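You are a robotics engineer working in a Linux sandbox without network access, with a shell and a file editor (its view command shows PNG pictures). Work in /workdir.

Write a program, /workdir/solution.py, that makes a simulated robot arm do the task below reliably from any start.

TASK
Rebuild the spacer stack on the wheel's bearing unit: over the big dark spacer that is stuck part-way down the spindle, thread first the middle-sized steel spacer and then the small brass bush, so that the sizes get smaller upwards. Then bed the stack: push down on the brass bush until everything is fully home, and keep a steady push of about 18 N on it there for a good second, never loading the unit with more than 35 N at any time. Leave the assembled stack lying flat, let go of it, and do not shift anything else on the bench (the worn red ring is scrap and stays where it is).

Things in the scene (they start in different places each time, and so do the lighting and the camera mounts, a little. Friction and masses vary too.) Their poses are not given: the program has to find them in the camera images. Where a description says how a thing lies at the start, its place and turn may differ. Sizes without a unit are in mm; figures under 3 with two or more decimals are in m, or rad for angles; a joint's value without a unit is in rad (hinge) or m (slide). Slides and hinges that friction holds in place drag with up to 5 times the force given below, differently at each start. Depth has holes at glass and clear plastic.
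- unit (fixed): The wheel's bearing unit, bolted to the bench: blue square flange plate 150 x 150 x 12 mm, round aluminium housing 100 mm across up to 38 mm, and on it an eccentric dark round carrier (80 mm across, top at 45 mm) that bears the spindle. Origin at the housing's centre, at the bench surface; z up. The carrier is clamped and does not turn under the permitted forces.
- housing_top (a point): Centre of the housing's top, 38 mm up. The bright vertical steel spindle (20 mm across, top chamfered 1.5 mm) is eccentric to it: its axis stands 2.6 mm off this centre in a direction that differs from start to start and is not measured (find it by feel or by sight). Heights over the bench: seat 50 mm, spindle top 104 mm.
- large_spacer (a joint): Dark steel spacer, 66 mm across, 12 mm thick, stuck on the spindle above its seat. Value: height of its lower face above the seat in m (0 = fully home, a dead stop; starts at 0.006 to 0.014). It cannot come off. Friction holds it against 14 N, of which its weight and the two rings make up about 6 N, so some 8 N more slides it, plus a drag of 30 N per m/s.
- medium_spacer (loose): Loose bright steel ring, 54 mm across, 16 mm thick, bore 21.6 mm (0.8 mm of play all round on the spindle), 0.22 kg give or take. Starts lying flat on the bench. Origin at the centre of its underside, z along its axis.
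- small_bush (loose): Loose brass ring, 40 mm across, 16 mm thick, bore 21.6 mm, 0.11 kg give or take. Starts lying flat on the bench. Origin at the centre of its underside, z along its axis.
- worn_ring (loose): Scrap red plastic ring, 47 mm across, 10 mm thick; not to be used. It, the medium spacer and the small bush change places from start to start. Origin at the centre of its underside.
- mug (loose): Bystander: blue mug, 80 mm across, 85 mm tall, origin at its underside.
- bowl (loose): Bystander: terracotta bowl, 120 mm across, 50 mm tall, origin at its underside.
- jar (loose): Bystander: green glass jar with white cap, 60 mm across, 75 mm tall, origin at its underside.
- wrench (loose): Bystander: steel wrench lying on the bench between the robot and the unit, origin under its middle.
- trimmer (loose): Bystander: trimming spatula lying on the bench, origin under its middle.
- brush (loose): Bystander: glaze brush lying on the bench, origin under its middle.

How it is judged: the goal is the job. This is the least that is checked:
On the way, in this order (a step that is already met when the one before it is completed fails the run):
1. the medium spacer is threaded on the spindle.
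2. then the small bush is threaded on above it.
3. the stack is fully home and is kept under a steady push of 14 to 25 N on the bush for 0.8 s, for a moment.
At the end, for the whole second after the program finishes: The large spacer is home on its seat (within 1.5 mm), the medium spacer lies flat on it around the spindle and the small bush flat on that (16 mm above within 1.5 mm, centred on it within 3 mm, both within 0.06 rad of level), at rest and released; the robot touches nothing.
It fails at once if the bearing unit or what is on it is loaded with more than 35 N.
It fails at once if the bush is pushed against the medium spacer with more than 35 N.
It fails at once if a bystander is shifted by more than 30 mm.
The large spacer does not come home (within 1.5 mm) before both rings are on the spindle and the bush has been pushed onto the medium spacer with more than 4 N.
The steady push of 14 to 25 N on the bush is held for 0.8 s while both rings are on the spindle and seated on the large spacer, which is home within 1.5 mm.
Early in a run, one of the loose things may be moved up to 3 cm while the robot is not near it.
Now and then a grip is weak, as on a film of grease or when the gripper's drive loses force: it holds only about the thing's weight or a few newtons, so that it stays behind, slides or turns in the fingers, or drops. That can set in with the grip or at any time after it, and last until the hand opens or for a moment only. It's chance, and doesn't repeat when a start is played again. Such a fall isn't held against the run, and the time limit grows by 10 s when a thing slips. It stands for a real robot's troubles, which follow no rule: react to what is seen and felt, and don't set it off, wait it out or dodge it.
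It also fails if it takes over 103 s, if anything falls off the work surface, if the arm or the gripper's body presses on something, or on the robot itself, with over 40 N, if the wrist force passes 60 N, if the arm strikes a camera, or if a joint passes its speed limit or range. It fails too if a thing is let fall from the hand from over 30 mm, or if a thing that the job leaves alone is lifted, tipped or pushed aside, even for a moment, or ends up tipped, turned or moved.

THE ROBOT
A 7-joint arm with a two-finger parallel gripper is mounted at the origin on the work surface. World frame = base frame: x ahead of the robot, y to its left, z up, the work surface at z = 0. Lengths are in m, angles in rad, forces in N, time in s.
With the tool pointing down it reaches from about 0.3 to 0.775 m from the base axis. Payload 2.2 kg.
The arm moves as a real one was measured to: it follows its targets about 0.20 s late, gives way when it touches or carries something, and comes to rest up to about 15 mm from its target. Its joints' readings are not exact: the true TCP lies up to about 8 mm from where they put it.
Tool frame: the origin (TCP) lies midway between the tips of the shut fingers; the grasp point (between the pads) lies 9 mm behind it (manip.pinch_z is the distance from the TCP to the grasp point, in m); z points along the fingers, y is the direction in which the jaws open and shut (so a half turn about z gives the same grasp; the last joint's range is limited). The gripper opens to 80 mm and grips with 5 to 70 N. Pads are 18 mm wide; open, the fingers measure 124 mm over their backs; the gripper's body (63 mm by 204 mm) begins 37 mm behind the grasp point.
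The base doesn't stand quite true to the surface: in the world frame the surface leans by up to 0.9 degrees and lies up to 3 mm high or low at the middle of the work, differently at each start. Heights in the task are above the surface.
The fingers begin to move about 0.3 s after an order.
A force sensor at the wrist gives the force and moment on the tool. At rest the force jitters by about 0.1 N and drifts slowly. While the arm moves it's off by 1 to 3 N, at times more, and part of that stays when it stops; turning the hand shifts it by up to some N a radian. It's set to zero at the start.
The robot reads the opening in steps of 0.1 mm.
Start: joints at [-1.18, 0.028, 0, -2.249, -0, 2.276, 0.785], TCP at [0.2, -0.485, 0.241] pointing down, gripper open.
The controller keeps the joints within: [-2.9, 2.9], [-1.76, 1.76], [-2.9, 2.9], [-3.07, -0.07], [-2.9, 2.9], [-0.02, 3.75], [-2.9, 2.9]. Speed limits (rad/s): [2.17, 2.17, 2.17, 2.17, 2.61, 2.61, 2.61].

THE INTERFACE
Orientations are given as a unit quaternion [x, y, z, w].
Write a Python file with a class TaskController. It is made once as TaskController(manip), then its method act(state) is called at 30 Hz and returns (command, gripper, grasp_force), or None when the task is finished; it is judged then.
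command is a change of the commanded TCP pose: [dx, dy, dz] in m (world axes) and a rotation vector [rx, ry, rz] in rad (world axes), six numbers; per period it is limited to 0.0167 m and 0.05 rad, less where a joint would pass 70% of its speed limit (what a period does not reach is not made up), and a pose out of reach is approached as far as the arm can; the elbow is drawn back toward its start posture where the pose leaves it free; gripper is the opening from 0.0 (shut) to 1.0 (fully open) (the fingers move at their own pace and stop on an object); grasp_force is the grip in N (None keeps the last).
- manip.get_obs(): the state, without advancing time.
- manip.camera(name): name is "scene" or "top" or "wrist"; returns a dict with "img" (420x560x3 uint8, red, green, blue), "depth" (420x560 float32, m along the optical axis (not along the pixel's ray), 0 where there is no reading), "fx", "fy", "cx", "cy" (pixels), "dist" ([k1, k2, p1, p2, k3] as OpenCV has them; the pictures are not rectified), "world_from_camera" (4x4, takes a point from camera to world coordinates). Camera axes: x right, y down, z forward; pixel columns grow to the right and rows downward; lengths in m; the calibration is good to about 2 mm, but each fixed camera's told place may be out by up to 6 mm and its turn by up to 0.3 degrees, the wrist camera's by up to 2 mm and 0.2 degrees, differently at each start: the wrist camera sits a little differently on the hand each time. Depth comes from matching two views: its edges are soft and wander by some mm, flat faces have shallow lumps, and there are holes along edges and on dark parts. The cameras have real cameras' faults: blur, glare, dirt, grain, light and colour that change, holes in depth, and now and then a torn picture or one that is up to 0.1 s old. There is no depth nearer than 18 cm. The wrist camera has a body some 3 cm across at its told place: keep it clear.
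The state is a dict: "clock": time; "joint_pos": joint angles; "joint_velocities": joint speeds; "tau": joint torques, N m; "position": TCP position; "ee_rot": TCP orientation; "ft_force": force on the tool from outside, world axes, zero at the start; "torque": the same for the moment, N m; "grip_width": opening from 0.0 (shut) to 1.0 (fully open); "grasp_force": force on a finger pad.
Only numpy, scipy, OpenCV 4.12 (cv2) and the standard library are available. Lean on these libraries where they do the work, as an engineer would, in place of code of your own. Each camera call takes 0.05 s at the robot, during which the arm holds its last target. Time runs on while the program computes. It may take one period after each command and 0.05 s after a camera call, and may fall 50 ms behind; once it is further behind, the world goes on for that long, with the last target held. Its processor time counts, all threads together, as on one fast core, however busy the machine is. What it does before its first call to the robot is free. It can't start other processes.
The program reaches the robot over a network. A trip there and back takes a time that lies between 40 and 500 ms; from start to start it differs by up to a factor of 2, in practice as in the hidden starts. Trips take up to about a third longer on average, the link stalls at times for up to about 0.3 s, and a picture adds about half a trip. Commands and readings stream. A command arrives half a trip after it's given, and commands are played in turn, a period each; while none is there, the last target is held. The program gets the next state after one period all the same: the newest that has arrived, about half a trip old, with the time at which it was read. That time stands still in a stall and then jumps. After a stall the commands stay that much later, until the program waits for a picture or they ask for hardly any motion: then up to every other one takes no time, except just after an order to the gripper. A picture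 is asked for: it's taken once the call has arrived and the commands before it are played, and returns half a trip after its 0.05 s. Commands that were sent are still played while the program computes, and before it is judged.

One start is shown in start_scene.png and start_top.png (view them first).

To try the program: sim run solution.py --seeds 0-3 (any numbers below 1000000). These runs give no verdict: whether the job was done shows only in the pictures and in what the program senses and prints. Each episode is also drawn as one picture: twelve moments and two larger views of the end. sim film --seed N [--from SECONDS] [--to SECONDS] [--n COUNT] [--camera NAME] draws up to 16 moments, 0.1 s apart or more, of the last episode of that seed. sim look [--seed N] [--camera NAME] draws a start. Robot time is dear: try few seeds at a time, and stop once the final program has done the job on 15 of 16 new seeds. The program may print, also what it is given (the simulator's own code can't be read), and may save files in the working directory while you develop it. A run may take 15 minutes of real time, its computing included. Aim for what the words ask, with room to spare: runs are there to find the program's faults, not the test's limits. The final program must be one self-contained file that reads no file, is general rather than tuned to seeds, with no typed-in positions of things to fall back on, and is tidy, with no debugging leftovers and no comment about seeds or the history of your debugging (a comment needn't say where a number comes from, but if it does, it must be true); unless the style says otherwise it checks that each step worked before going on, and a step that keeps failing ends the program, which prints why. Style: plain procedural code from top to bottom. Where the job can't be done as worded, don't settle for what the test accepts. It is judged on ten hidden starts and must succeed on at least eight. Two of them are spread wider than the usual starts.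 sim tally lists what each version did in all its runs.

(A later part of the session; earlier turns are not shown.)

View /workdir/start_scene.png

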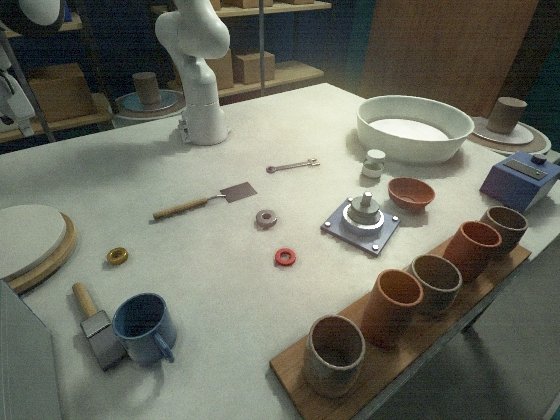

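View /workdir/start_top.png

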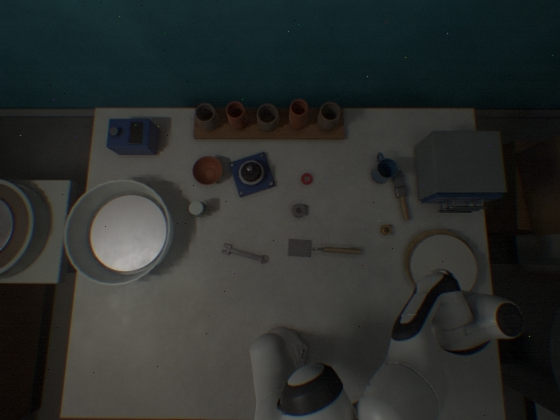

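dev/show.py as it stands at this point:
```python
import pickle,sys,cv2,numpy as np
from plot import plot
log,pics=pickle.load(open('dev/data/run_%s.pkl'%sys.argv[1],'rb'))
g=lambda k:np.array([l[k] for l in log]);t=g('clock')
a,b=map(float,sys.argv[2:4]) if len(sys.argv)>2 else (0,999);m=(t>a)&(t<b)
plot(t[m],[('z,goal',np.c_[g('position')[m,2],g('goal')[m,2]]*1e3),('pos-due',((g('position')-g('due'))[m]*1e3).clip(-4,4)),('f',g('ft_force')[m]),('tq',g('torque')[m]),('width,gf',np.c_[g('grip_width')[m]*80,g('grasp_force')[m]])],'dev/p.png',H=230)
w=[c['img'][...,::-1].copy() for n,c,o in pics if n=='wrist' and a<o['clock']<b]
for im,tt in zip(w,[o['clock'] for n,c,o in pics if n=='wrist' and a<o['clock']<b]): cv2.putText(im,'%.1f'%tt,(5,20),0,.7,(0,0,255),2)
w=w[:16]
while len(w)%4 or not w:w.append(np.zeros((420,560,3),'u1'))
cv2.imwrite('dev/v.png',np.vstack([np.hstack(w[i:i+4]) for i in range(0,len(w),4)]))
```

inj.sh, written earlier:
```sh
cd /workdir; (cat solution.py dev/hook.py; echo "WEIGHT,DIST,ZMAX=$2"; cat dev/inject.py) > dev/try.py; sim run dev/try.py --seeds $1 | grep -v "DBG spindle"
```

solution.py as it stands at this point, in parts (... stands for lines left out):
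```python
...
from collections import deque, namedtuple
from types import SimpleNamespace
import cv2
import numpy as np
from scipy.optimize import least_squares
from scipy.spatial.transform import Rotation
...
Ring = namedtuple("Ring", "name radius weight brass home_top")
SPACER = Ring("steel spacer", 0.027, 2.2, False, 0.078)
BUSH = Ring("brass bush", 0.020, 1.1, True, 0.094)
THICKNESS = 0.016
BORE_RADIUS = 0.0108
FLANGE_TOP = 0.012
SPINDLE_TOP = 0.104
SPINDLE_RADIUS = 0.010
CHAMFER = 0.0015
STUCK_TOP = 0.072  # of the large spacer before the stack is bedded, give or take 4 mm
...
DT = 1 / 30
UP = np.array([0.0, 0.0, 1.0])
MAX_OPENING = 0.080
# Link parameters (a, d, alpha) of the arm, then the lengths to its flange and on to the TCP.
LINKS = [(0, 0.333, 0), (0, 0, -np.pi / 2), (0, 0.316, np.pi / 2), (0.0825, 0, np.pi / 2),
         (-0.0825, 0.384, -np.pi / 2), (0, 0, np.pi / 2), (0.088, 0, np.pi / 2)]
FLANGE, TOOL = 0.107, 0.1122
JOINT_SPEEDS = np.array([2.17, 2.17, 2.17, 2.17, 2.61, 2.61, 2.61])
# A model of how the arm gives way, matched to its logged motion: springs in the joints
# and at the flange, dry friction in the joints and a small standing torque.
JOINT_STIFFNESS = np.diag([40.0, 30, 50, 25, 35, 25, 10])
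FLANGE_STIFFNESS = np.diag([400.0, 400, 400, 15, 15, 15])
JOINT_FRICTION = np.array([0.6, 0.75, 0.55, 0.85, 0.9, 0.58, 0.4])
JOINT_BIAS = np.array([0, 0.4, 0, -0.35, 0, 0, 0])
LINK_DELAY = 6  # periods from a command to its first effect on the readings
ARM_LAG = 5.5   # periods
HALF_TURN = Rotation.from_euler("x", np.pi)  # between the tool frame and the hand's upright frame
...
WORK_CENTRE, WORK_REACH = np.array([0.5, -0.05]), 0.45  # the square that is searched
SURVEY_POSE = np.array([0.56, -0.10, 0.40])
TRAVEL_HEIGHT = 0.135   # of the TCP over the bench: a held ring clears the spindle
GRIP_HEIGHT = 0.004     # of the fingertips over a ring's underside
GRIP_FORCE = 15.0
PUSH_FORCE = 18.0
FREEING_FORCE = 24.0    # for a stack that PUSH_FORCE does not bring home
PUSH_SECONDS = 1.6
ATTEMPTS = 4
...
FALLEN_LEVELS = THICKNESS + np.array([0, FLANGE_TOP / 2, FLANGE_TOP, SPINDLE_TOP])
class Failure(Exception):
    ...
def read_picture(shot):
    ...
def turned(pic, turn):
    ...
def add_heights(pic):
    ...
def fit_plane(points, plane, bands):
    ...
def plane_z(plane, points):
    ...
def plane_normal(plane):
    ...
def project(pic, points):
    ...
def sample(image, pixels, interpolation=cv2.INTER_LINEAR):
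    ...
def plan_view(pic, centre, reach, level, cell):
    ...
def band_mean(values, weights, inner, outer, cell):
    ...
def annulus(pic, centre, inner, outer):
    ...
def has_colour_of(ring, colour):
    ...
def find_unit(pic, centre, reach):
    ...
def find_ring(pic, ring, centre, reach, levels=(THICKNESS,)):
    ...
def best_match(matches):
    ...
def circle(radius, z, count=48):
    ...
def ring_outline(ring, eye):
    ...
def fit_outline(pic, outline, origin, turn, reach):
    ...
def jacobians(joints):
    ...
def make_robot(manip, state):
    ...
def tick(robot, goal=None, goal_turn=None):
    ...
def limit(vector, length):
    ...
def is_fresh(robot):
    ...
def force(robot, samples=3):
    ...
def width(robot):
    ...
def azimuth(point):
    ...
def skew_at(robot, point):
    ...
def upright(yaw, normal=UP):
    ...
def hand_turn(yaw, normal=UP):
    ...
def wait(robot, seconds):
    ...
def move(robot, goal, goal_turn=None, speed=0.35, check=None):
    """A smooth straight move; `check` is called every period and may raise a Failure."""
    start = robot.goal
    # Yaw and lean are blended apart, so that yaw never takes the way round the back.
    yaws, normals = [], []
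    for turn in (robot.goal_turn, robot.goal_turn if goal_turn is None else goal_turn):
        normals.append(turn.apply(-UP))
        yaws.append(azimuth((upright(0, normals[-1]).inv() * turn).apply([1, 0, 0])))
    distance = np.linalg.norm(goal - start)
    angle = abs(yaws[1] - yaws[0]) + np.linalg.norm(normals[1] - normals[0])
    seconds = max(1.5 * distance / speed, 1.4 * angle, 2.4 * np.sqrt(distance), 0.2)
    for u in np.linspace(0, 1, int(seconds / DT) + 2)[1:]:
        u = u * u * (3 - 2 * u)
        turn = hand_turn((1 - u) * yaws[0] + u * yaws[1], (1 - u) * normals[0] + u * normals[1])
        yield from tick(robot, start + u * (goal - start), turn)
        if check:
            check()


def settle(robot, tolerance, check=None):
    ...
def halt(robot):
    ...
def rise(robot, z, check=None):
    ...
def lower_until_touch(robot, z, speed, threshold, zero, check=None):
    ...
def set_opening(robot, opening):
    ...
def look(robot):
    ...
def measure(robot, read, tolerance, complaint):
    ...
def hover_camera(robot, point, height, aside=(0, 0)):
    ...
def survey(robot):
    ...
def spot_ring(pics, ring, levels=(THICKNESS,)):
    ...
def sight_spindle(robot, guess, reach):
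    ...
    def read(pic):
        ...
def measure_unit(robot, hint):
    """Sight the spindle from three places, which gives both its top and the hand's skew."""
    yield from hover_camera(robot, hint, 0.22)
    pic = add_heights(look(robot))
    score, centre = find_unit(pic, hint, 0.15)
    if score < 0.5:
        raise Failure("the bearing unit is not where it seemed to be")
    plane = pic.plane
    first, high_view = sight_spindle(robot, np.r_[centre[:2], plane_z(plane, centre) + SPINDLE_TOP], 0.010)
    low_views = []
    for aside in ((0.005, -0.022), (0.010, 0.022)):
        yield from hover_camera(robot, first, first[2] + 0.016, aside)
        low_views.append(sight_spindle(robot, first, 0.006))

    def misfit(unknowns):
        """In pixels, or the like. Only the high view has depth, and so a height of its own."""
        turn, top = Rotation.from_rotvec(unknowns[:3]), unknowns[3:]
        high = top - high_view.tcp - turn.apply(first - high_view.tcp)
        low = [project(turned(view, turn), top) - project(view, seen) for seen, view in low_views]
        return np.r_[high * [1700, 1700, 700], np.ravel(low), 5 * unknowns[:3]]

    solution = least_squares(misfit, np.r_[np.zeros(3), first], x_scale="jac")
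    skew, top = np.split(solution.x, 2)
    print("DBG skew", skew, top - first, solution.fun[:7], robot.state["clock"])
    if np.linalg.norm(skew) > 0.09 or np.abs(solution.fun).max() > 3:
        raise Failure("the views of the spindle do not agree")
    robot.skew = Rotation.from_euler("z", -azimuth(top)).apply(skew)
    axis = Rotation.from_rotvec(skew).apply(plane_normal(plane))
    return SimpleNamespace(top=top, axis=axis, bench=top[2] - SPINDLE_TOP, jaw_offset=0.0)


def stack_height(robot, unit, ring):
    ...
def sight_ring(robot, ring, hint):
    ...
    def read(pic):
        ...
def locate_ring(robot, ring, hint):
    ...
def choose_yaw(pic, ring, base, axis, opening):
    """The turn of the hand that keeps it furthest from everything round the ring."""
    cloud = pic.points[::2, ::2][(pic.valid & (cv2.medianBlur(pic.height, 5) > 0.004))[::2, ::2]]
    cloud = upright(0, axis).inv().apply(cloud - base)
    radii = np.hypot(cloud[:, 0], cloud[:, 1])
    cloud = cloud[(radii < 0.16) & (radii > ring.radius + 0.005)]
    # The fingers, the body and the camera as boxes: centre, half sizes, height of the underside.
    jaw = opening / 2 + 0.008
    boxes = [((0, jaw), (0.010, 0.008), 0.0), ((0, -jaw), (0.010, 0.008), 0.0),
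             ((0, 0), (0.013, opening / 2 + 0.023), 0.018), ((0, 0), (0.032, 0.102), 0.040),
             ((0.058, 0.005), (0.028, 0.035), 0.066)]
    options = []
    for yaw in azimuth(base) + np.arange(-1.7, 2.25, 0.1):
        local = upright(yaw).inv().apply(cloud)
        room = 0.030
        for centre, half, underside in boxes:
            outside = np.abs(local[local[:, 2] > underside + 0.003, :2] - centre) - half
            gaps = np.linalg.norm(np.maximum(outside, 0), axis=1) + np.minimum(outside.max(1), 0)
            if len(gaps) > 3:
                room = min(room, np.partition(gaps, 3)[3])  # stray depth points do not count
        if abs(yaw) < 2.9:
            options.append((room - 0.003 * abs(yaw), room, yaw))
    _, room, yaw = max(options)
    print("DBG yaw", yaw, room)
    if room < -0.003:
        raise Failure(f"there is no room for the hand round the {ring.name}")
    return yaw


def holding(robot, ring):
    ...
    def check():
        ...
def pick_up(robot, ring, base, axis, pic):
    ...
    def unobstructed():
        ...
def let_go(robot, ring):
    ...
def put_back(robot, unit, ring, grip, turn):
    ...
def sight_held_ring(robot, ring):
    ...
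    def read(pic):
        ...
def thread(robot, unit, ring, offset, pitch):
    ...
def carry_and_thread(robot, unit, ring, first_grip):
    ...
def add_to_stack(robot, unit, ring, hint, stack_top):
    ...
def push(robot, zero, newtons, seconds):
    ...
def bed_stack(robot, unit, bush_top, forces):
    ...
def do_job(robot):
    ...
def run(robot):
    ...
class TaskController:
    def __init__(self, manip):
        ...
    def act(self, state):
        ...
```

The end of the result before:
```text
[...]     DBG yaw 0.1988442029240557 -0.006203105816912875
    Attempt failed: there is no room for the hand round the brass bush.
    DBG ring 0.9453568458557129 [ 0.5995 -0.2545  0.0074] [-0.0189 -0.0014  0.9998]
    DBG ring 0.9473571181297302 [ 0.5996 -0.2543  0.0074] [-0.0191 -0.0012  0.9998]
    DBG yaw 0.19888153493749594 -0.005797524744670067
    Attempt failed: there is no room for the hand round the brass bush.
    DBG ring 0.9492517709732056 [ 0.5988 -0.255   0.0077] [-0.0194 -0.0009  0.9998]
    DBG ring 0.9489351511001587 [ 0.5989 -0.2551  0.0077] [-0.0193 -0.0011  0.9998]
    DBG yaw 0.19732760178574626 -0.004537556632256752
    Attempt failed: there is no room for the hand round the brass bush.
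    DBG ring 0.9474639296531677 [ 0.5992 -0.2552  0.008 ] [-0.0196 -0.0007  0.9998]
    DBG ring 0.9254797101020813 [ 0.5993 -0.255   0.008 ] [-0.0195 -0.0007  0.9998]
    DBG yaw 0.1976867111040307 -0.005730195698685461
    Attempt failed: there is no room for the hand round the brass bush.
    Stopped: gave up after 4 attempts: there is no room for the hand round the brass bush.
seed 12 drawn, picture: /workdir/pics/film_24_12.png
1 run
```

```bash
cd /workdir; python3 dev/show.py 595512974 28 36; cp dev/v.png dev/v4.png; python3 dev/show.py 217519609 38 53
```

View /workdir/dev/v4.png

View /workdir/pics/film_24_12.png

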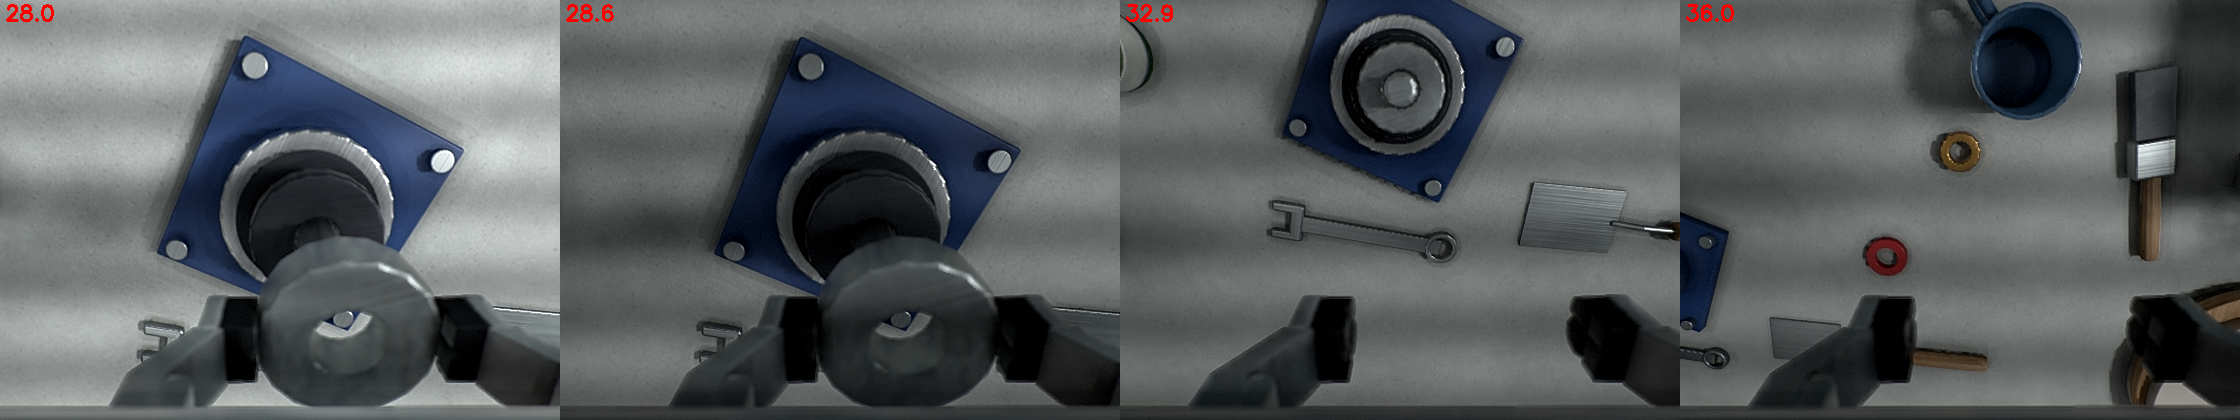

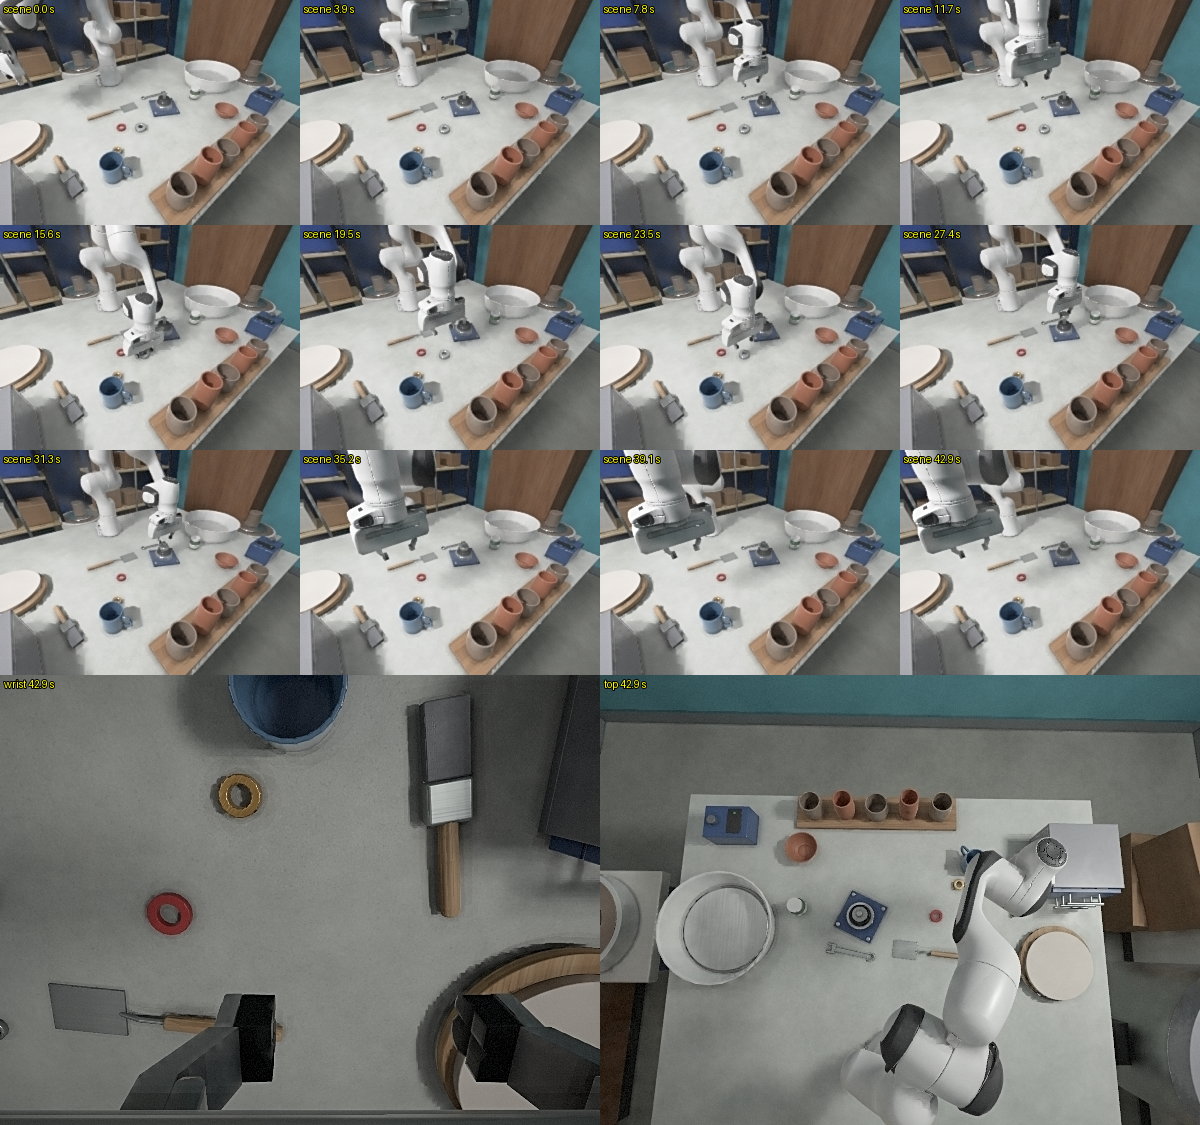

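```bash
cd /workdir; python3 - <<'E'
s=open('solution.py').read()
def rep(a,b):
    global s
    assert s.count(a)==1,a
    s=s.replace(a,b)
rep('''    # Yaw and lean are blended apart, so that yaw never takes the way round the back.
    yaws, normals = [], []
    for turn in (robot.goal_turn, robot.goal_turn if goal_turn is None else goal_turn):
        normals.append(turn.apply(-UP))
        yaws.append(azimuth((upright(0, normals[-1]).inv() * turn).apply([1, 0, 0])))
''','''    # Yaw and lean are blended apart, so that the last joint turns through its range, not past its end.
    yaws, normals = [], []
    for place, turn in ((start, robot.goal_turn), (goal, robot.goal_turn if goal_turn is None else goal_turn)):
        normals.append(turn.apply(-UP))
        middle = azimuth(place) + MID_YAW
        yaws.append(middle + azimuth((upright(middle, normals[-1]).inv() * turn).apply([1, 0, 0])))
''')
rep("JOINT_SPEEDS =","MID_YAW = np.pi / 4  # of the hand from the arm's direction, with the last joint at 0\nJOINT_SPEEDS =")
rep("azimuth(base) + np.arange(-1.7, 2.25, 0.1)","azimuth(base) + MID_YAW + np.linspace(-2.6, 2.6, 53)")
rep('''        if abs(yaw) < 2.9:
            options.append(''','''        options.append(''')
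rep("[1700, 1700, 700]","[1700, 1700, 2000]")
rep("np.abs(solution.fun).max() > 3","np.abs(solution.fun).max() > 5")
rep("""np.r_[high * [1700, 1700, 2000], np.ravel(low)""","""np.r_[1800 * high, np.ravel(low)""")
rep("        room = 0.030\n","        room = 0.025\n")
open('solution.py','w').write(s)
E
sh dev/inj.sh 12,13 2.2,.10,1;  sh dev/inj.sh 14 1.1,.12,1
```

```text
seed 12: ran (77.43 s, 2.3 s of it while the program computed)
  peaks (forces smoothed over 0.04 s; joint_speed as a share of its limit): {'wrist_N': 20.24, 'joint_speed': 0.52}
  printed:
    dump 480983032
    DBG skew [ 0.0166  0.0195 -0.0169] [-0.0018  0.0007 -0.0008] [-0.0388  0.0069  0.3004  0.4494 -0.0092 -0.4454 -0.0617] 9.5667
    DBG ring 0.9738176465034485 [ 0.5597 -0.0839  0.0052] [-0.0164 -0.0047  0.9999]
    DBG ring 0.9796431660652161 [ 0.5597 -0.0837  0.0052] [-0.0162 -0.0048  0.9999]
    DBG yaw 0.03695173695722864 0.025
    DBG grip 0.0524064596273292 15.2827167394571 16.7167
    INJECT 18.1833
    DBG stack steel spacer [0.0676 0.0683 0.069 ] 21.8167
    Attempt failed: the steel spacer slipped out of the fingers.
    DBG ring 0.9729132056236267 [ 0.5676 -0.0057  0.0027] [-0.011  -0.0065  0.9999]
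    DBG ring 0.974006712436676 [ 0.5677 -0.0057  0.0027] [-0.011  -0.0066  0.9999]
    DBG yaw -0.3246358572907183 0.025
    DBG grip 0.05394782608695652 14.998595085198758 28.2583
    DBG held [ 3.4    -0.3    -2.0625] -0.01 2.0604377349603444 30.5917
    DBG held [ 3.6   -0.3   -1.875] -0.02 2.096805589725315 30.5917
    DBG entry False [ 0.8054 -0.2304 -6.6157] [ 0.4932 -0.1908  0.2145] 35.4
    DBG seat True [  1.4305  -0.0538 -34.1144] [-0.5406  0.1484  2.4889] 38.5
    DBG stack steel spacer [0.0836 0.0843 0.0851] 41.1667
    DBG ring 0.940780520439148 [ 0.5992 -0.2543  0.0071] [-0.0184 -0.0018  0.9998]
    DBG ring 0.9440296292304993 [ 0.5991 -0.2544  0.0071] [-0.0184 -0.0019  0.9998]
    DBG yaw 2.4839082843746487 0.022139265428604823
    DBG grip 0.039655155279503106 14.997743954882026 51.3167
    DBG held [ 0.7   -0.3   -2.625] 0.01 1.9491442408906212 55.95
    DBG held [ 0.8    -0.3    -2.4375] 0.01 1.9654776390541289 55.95
    DBG entry False [ 0.5721  0.1584 -6.9312] [ 0.8345 -0.2505  0.3132] 60.075
    DBG seat True [  0.8432   0.1597 -17.7818] [-0.2173 -0.3277  2.4912] 61.3417
    DBG stack brass bush [0.0997 0.1004 0.1011] 64.0083
    DBG touch [ 0.1548  0.3744 -3.2919] 68.2917
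    DBG pushed [ 1.133   0.5532 -9.7124] [-2.8825 -0.5261 17.9754] 73.8917
    DBG stack brass bush [0.0936 0.0944 0.0951] 75.6917
    Done: the stack is bedded.
seed 13: ran (73.36 s, 2.27 s of it while the program computed)
  peaks (forces smoothed over 0.04 s; joint_speed as a share of its limit): {'wrist_N': 18.12, 'joint_speed': 0.52}
  printed:
    dump 637868485
    DBG skew [ 0.0171  0.0201 -0.021 ] [-0.0015  0.0005 -0.0012] [ 0.0654  0.0692 -0.6871 -0.9467  0.0104  0.9849  0.1461] 8.8333
    DBG ring 0.9746466875076294 [ 0.6008 -0.2055  0.0035] [ 0.0006 -0.011   0.9999]
    DBG ring 0.9723452925682068 [ 0.6008 -0.2056  0.0035] [ 0.0006 -0.0108  0.9999]
    DBG yaw 0.35566325009291755 0.023288662876258664
    DBG grip 0.052686708074534176 15.000646789558232 17.025
    INJECT 18.7917
    DBG stack steel spacer [0.0735 0.0742 0.075 ] 22.225
    Attempt failed: the steel spacer slipped out of the fingers.
    DBG ring 0.9702129364013672 [ 0.5994 -0.0711  0.0024] [ 0.0056 -0.0133  0.9999]
    DBG ring 0.9750844836235046 [ 0.5993 -0.0711  0.0023] [ 0.0057 -0.0133  0.9999]
    DBG yaw 0.767327281777606 0.025
    DBG grip 0.052266335403726716 14.962364877574146 28.725
    DBG held [-2.8   -1.3   -4.875] 0.02 2.27105460488936 31.1583
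    DBG held [-3.     -1.4    -5.0625] 0.02 2.3111168770556945 31.1583
    DBG entry False [-0.3334  0.9427 -8.1644] [-0.1501 -0.0318  0.4285] 35.7917
    DBG seat True [  0.6714   1.3292 -29.8804] [-0.7676 -0.0732  2.8717] 38.6917
    DBG stack steel spacer [0.0895 0.0902 0.0909] 41.3917
    DBG ring 0.9218812584877014 [ 0.5364 -0.1834  0.0039] [ 0.0007 -0.0114  0.9999]
    DBG ring 0.9212490916252136 [ 0.5364 -0.1834  0.0039] [ 0.0006 -0.0114  0.9999]
    DBG yaw -0.04402690910341345 0.025
    DBG grip 0.03937490683229814 14.999111130164238 48.5
    DBG held [-1.     -1.2    -5.8125] 0.02 2.198970327007759 51.2333
    DBG held [-1.     -1.2    -5.8125] 0.02 2.1223133842698445 51.2333
    DBG entry False [ 0.2839 -0.0115 -7.797 ] [0.4988 0.1152 0.2306] 55.8583
    DBG seat True [  0.8554  -0.0363 -13.1157] [-0.7048  0.0324  2.8919] 56.925
    DBG stack brass bush [0.1055 0.1061 0.1068] 59.3583
    DBG touch [0.5195 0.1523 2.1238] 63.6583
    DBG pushed [  0.174    0.314  -10.6161] [-2.6563 -0.4752 17.4949] 69.9583
    DBG stack brass bush [0.0932 0.0938 0.0945] 71.725
    Done: the stack is bedded.
seed 12 drawn, picture: /workdir/pics/film_26_12.png
seed 13 drawn, picture: /workdir/pics/film_26_13.png
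2 run
seed 14: ran (84.75 s, 3.87 s of it while the program computed)
  peaks (forces smoothed over 0.04 s; joint_speed as a share of its limit): {'wrist_N': 18.95, 'joint_speed': 0.42}
  printed:
    dump 323887736
    DBG skew [ 0.01    0.023  -0.0201] [-0.0022 -0.0002 -0.0011] [-0.0383 -0.016   0.3462  0.479   0.0067 -0.5004 -0.0875] 10.2583
    DBG ring 0.977988600730896 [ 0.4159 -0.1851  0.0019] [-0.01   -0.0019  0.9999]
    DBG ring 0.9737236499786377 [ 0.4157 -0.1849  0.0019] [-0.0101 -0.0019  0.9999]
    DBG yaw -0.03310933225510715 0.025
    DBG grip 0.05380770186335404 14.999985691829352 18.0083
    DBG held [ 0.3 -0.7 -4.5] 0.0 2.4390882523905777 21.4083
    DBG held [ 0.3 -0.7 -4.5] 0.0 2.438271545884487 21.4083
    DBG entry False [ 0.4528 -0.1671 -7.5158] [-0.2721  0.2874 -0.1153] 25.8167
    DBG seat True [  0.7569  -0.2465 -29.8738] [-0.6663  0.035   3.0104] 28.75
    DBG stack steel spacer [0.0881 0.0888 0.0896] 31.3833
    DBG ring 0.9255307912826538 [ 0.6919 -0.0982  0.0044] [-0.0084 -0.0003  1.    ]
    DBG ring 0.9332799315452576 [ 0.6918 -0.0982  0.0044] [-0.0084 -0.0002  1.    ]
    DBG yaw 0.04435262674581797 0.025
    DBG grip 0.03951503105590063 15.000112112757051 39.325
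    INJECT 40.8583
    DBG stack brass bush [0.0877 0.0884 0.0891] 44.425
    Attempt failed: the brass bush slipped out of the fingers.
    DBG ring 0.729964554309845 [ 0.7926 -0.1368  0.0053] [-0.0084 -0.0002  1.    ]
    DBG ring 0.7182669639587402 [ 0.7929 -0.1368  0.0053] [-0.0085 -0.0002  1.    ]
    DBG yaw 0.014549474310054378 0.009789893491536342
    DBG grip 0.039655155279503106 14.998578780214302 57.725
    DBG held [ 0.4    -0.8    -4.3125] 0.03 2.1513665717785537 61.3583
    DBG held [ 0.4    -0.9    -4.3125] 0.03 2.161870204221016 61.3583
    DBG entry False [ 0.5923 -0.3388 -7.6647] [ 0.7542 -0.0505 -0.0167] 66.1417
    DBG seat True [  0.6789  -0.3128 -13.7683] [-0.4948  0.011   3.0247] 67.275
    DBG stack brass bush [0.1037 0.1045 0.1052] 69.8417
    DBG touch [ 0.0323 -0.0533  1.8403] 74.05
    DBG pushed [ 0.8303  0.1076 -8.8042] [-2.4886 -0.6417 17.9404] 81.15
    DBG stack brass bush [0.0937 0.0944 0.0951] 83.0167
    Done: the stack is bedded.
seed 14 drawn, picture: /workdir/pics/film_27_14.png
1 run
```

```bash
cd /workdir; cat > dev/injA.py <<'E'
_sh=sight_held_ring;_n={}
def sight_held_ring(robot,ring):
    o,p=_sh(robot,ring);_n[ring]=_n.get(ring,0)+1
    if ring is SPACER: return o+[.002,.0035,0],p
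    if _n[ring]==1: raise Failure('forced')
    return o,p
E
cat > dev/injB.py <<'E'
_th=thread;_n={}
def thread(robot,unit,ring,offset,pitch):
    _n[ring]=_n.get(ring,0)+1
    if _n[ring]>1: return (yield from _th(robot,unit,ring,offset,pitch))
    p=unit.top-offset+([0,-.085,0] if ring is SPACER else [.005,0,0])
    yield from move(robot,p+.008*UP)
    if ring is SPACER: yield from move(robot,p-.075*UP)
    yield from settle(robot,.002)
    yield from lower_until_touch(robot,0,.02,3,force(robot))
E
for t in A:15 B:16; do cat solution.py dev/hook.py dev/inj${t%:*}.py > dev/try.py; sim run dev/try.py --seeds ${t#*:} | grep -v "DBG spindle"; done
```

```text
seed 15: ran (91.91 s, 2.69 s of it while the program computed)
  peaks (forces smoothed over 0.04 s; joint_speed as a share of its limit): {'wrist_N': 18.26, 'joint_speed': 0.38}
  printed:
    dump 714682158
    DBG skew [ 0.0081  0.019  -0.015 ] [-0.002  -0.0002 -0.0012] [-0.0519  0.0384  0.2855  0.3981 -0.0104 -0.3794 -0.069 ] 11.1667
    DBG ring 0.9715163707733154 [ 0.4055 -0.2647 -0.0023] [-0.0082 -0.0151  0.9999]
    DBG ring 0.972379744052887 [ 0.4055 -0.2651 -0.0023] [-0.0081 -0.0152  0.9999]
    DBG yaw 0.006408739385068474 0.025
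    DBG grip 0.052266335403726716 15.000289133749902 20.2167
    DBG held [ 0.4  1.2 -4.5] -0.01 2.150671241150827 23.95
    DBG held [ 0.6     1.2    -4.3125] -0.01 2.1477564813831704 23.95
    DBG entry False [2.0264 0.1712 0.8632] [-1.4355 -0.4324  5.2705] 28.7917
    DBG entry False [ 2.9812  2.0433 -2.8553] [-0.0733  1.3039  1.3854] 32.6917
    DBG seat True [  3.2705   2.6816 -33.6196] [0.5226 1.8143 2.9375] 35.9583
    DBG stack steel spacer [0.0846 0.0854 0.0861] 38.625
    DBG ring 0.9360818266868591 [ 0.6649 -0.1187  0.0009] [-0.006  -0.0163  0.9998]
    DBG ring 0.9403550028800964 [ 0.6653 -0.1188  0.0009] [-0.0059 -0.0163  0.9998]
    DBG yaw 0.008654790498342613 0.025
    DBG grip 0.03951503105590063 14.99964262751746 47.55
    DBG held [ 0.8     1.2    -4.3125] 0.01 1.9474319692413167 50.7167
    DBG held [ 0.9    1.3   -4.125] 0.01 1.9378512372376309 50.7167
    Attempt failed: forced.
    DBG ring 0.9498700499534607 [ 0.6676 -0.1177  0.0009] [-0.0065 -0.0166  0.9998]
    DBG ring 0.9492699503898621 [ 0.6677 -0.1176  0.0009] [-0.0066 -0.0167  0.9998]
    DBG yaw 0.010987013482128716 0.025
    DBG grip 0.03951503105590063 15.000043378095143 65.7083
    DBG held [ 1.2     1.3    -4.3125] 0.01 1.885114939001625 68.8417
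    DBG held [ 1.1     1.3    -4.3125] 0.01 1.8708287214405286 68.8417
    DBG entry False [ 0.1337 -0.5107 -7.3347] [ 0.3692 -0.1473  0.3351] 73.65
    DBG seat True [  1.5555  -0.1827 -22.6705] [-0.4085 -0.344   3.2385] 75.75
    DBG stack brass bush [0.1007 0.1014 0.1021] 78.3833
    DBG touch [-0.2517 -0.1223 -2.4844] 82.825
    DBG pushed [ -0.4411  -0.1127 -10.0605] [-2.9329 -0.7312 17.2684] 88.325
    DBG stack brass bush [0.0935 0.0942 0.0949] 90.125
    Done: the stack is bedded.
seed 15 drawn, picture: /workdir/pics/film_28_15.png
1 run
seed 16: stopped at 83.58 s: the program stopped with an error, or used up its computing time (83.58 s, 4.92 s of it while the program computed)
  peaks (forces smoothed over 0.04 s; joint_speed as a share of its limit): {'wrist_N': 27.3, 'joint_speed': 0.54}
  printed:
    Traceback (most recent call last):
      File "/workdir/dev/try.py", line 850, in act
        s.d=1;_pk.dump((s.log,s.pics),open('/workdir/dev/data/run_%s.pkl'%s.id,'wb'))
              ~~~~~~~~^^^^^^^^^^^^^^^^^^^^^^^^^^^^^^^^^^^^^^^^^^^^^^^^^^^^^^^^^^^^^^^
    OSError: [Errno 27] File too large
    dump 179521289
    DBG skew [ 0.0136  0.0183 -0.0118] [-0.0016  0.0007 -0.0012] [ 0.057   0.0226 -0.4335 -0.6001  0.0049  0.6205  0.0998] 9.6833
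    DBG ring 0.9683743119239807 [ 0.6062 -0.1863  0.0089] [-0.0048  0.0014  1.    ]
    DBG ring 0.9656345248222351 [ 0.6064 -0.1861  0.0089] [-0.005   0.0014  1.    ]
    DBG yaw 1.4876602574038897 0.025
    DBG grip 0.053247204968944105 15.001235558884218 18.05
    DBG held [-1.4  0.  -6. ] 0.01 2.22453032116598 21.35
    DBG held [-1.6     0.     -6.1875] 0.02 2.2701884394567835 21.35
    Attempt failed: the steel spacer is not lying on the stack.
    DBG ring 0.8544074296951294 [0.5954 0.0482 0.0134] [-0.0527 -0.214   0.9754]
    DBG ring 0.8614219427108765 [0.5956 0.0482 0.0134] [-0.0486 -0.2095  0.9766]
    DBG yaw 0.9662096077568828 0.025
    DBG grip 0.052686708074534176 14.842738128691053 34.9
    DBG held [-5.2  0.1 -6. ] 0.0 2.326661723523614 37.7
    DBG held [-5.      0.1    -5.8125] 0.01 2.320236974601907 37.7
    DBG entry False [ 0.5326  0.0287 -6.6907] [ 0.3666 -0.3282 -0.0338] 42.6167
    DBG seat True [  0.5408  -0.1073 -36.1633] [-0.8665 -0.4445  2.922 ] 46.3833
    DBG stack steel spacer [0.0833 0.084  0.0848] 49.05
    DBG ring 0.9320507049560547 [ 0.605  -0.1266  0.0084] [-0.004   0.0004  1.    ]
    DBG ring 0.9333693385124207 [ 0.605  -0.1264  0.0084] [-0.0041  0.0003  1.    ]
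    DBG yaw -0.02055847361300489 0.025
    DBG grip 0.03867428571428572 15.000042335595936 55.9083
    Attempt failed: the brass bush slipped out of the fingers.
    DBG ring 0.9491010904312134 [ 0.6051 -0.1301  0.0085] [-0.0044  0.0003  1.    ]
    DBG ring 0.9458088278770447 [ 0.6052 -0.1301  0.0085] [-0.0044  0.0003  1.    ]
    DBG yaw -0.02633040638414541 0.025
    DBG grip 0.038534161490683234 14.999677604064345 63.6833
    DBG held [-0.3   -0.    -6.375] 0.03 1.9413504933228758 66.3167
    DBG held [-0.1     0.     -6.1875] 0.02 1.9906290129494686 66.3167
    DBG stack brass bush [0.1003 0.106  0.1122] 71.5333
    DBG stack brass bush [0.1001 0.1051 0.1119] 71.5333
    DBG stack brass bush [0.1002 0.1054 0.1123] 71.5333
    Attempt failed: the brass bush is not lying on the stack.
    Attempt failed: the brass bush is nowhere to be seen.
    Attempt failed: the brass bush is nowhere to be seen.
    Stopped: gave up after 4 attempts: the brass bush is nowhere to be seen.
seed 16 drawn, picture: /workdir/pics/film_29_16.png
1 run
```

```bash
cd /workdir; python3 dev/show.py 714682158 25 37; sim film --seed 16 --from 67 --to 72 --n 12 --camera wrist; ls -la dev/data | tail -30
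```

View /workdir/dev/p.png

```text
picture: /workdir/pics/part_1_16.png
total 698580
drwxr-xr-x 2 agent agent     4096 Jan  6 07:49 .
drwxr-xr-x 3 agent agent     4096 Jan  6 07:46 ..
-rw-r--r-- 1 agent agent 21625474 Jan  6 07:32 run_138329858.pkl
-rw-r--r-- 1 agent agent 67108864 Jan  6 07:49 run_179521289.pkl
-rw-r--r-- 1 agent agent 37632253 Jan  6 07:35 run_198734863.pkl
-rw-r--r-- 1 agent agent 62671255 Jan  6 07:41 run_217519609.pkl
-rw-r--r-- 1 agent agent 19200288 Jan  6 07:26 run_220349150.pkl
-rw-r--r-- 1 agent agent 19140746 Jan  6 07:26 run_220349153.pkl
-rw-r--r-- 1 agent agent 19154223 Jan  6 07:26 run_220349179.pkl
-rw-r--r-- 1 agent agent 41042727 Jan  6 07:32 run_220668950.pkl
-rw-r--r-- 1 agent agent 41106111 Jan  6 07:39 run_295871256.pkl
-rw-r--r-- 1 agent agent 56178194 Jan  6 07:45 run_323887736.pkl
-rw-r--r-- 1 agent agent 41273450 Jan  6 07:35 run_36303426.pkl
-rw-r--r-- 1 agent agent 37674503 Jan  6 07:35 run_43244751.pkl
-rw-r--r-- 1 agent agent 42903055 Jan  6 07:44 run_480983032.pkl
-rw-r--r-- 1 agent agent 37639013 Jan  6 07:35 run_48324835.pkl
-rw-r--r-- 1 agent agent 43677392 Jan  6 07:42 run_595512974.pkl
-rw-r--r-- 1 agent agent 42840514 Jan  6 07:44 run_637868485.pkl
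-rw-r--r-- 1 agent agent 44882535 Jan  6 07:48 run_714682158.pkl
-rw-r--r-- 1 agent agent  4942300 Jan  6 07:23 survey_1799220214102.pkl
-rw-r--r-- 1 agent agent  4942300 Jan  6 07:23 survey_1799220214147.pkl
-rw-r--r-- 1 agent agent  4942300 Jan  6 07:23 survey_1799220214155.pkl
-rw-r--r-- 1 agent agent  4942300 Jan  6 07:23 survey_1799220214474.pkl
-rw-r--r-- 1 agent agent  4942300 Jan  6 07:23 survey_1799220220302.pkl
-rw-r--r-- 1 agent agent  4942300 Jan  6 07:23 survey_1799220220536.pkl
-rw-r--r-- 1 agent agent  4942300 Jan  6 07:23 survey_1799220220793.pkl
-rw-r--r-- 1 agent agent  4942300 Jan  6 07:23 survey_1799220220886.pkl
```

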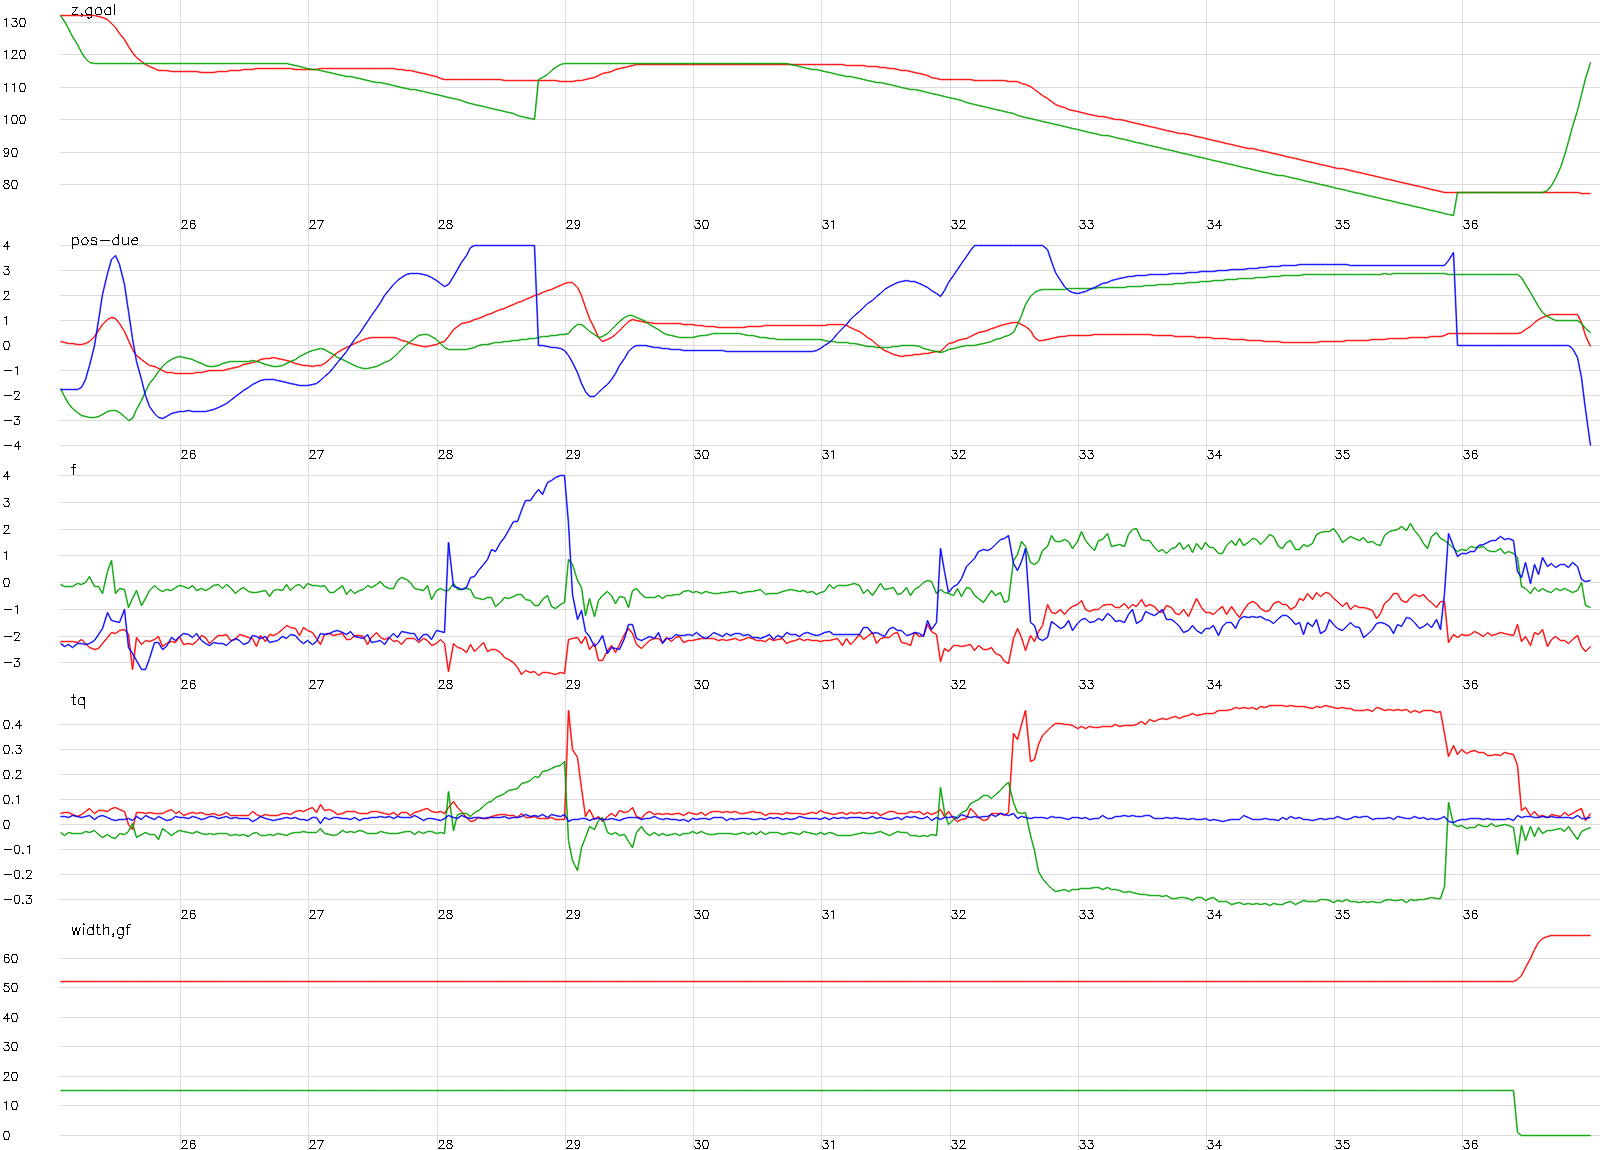

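View /workdir/pics/part_1_16.png

View /workdir/pics/film_29_16.png

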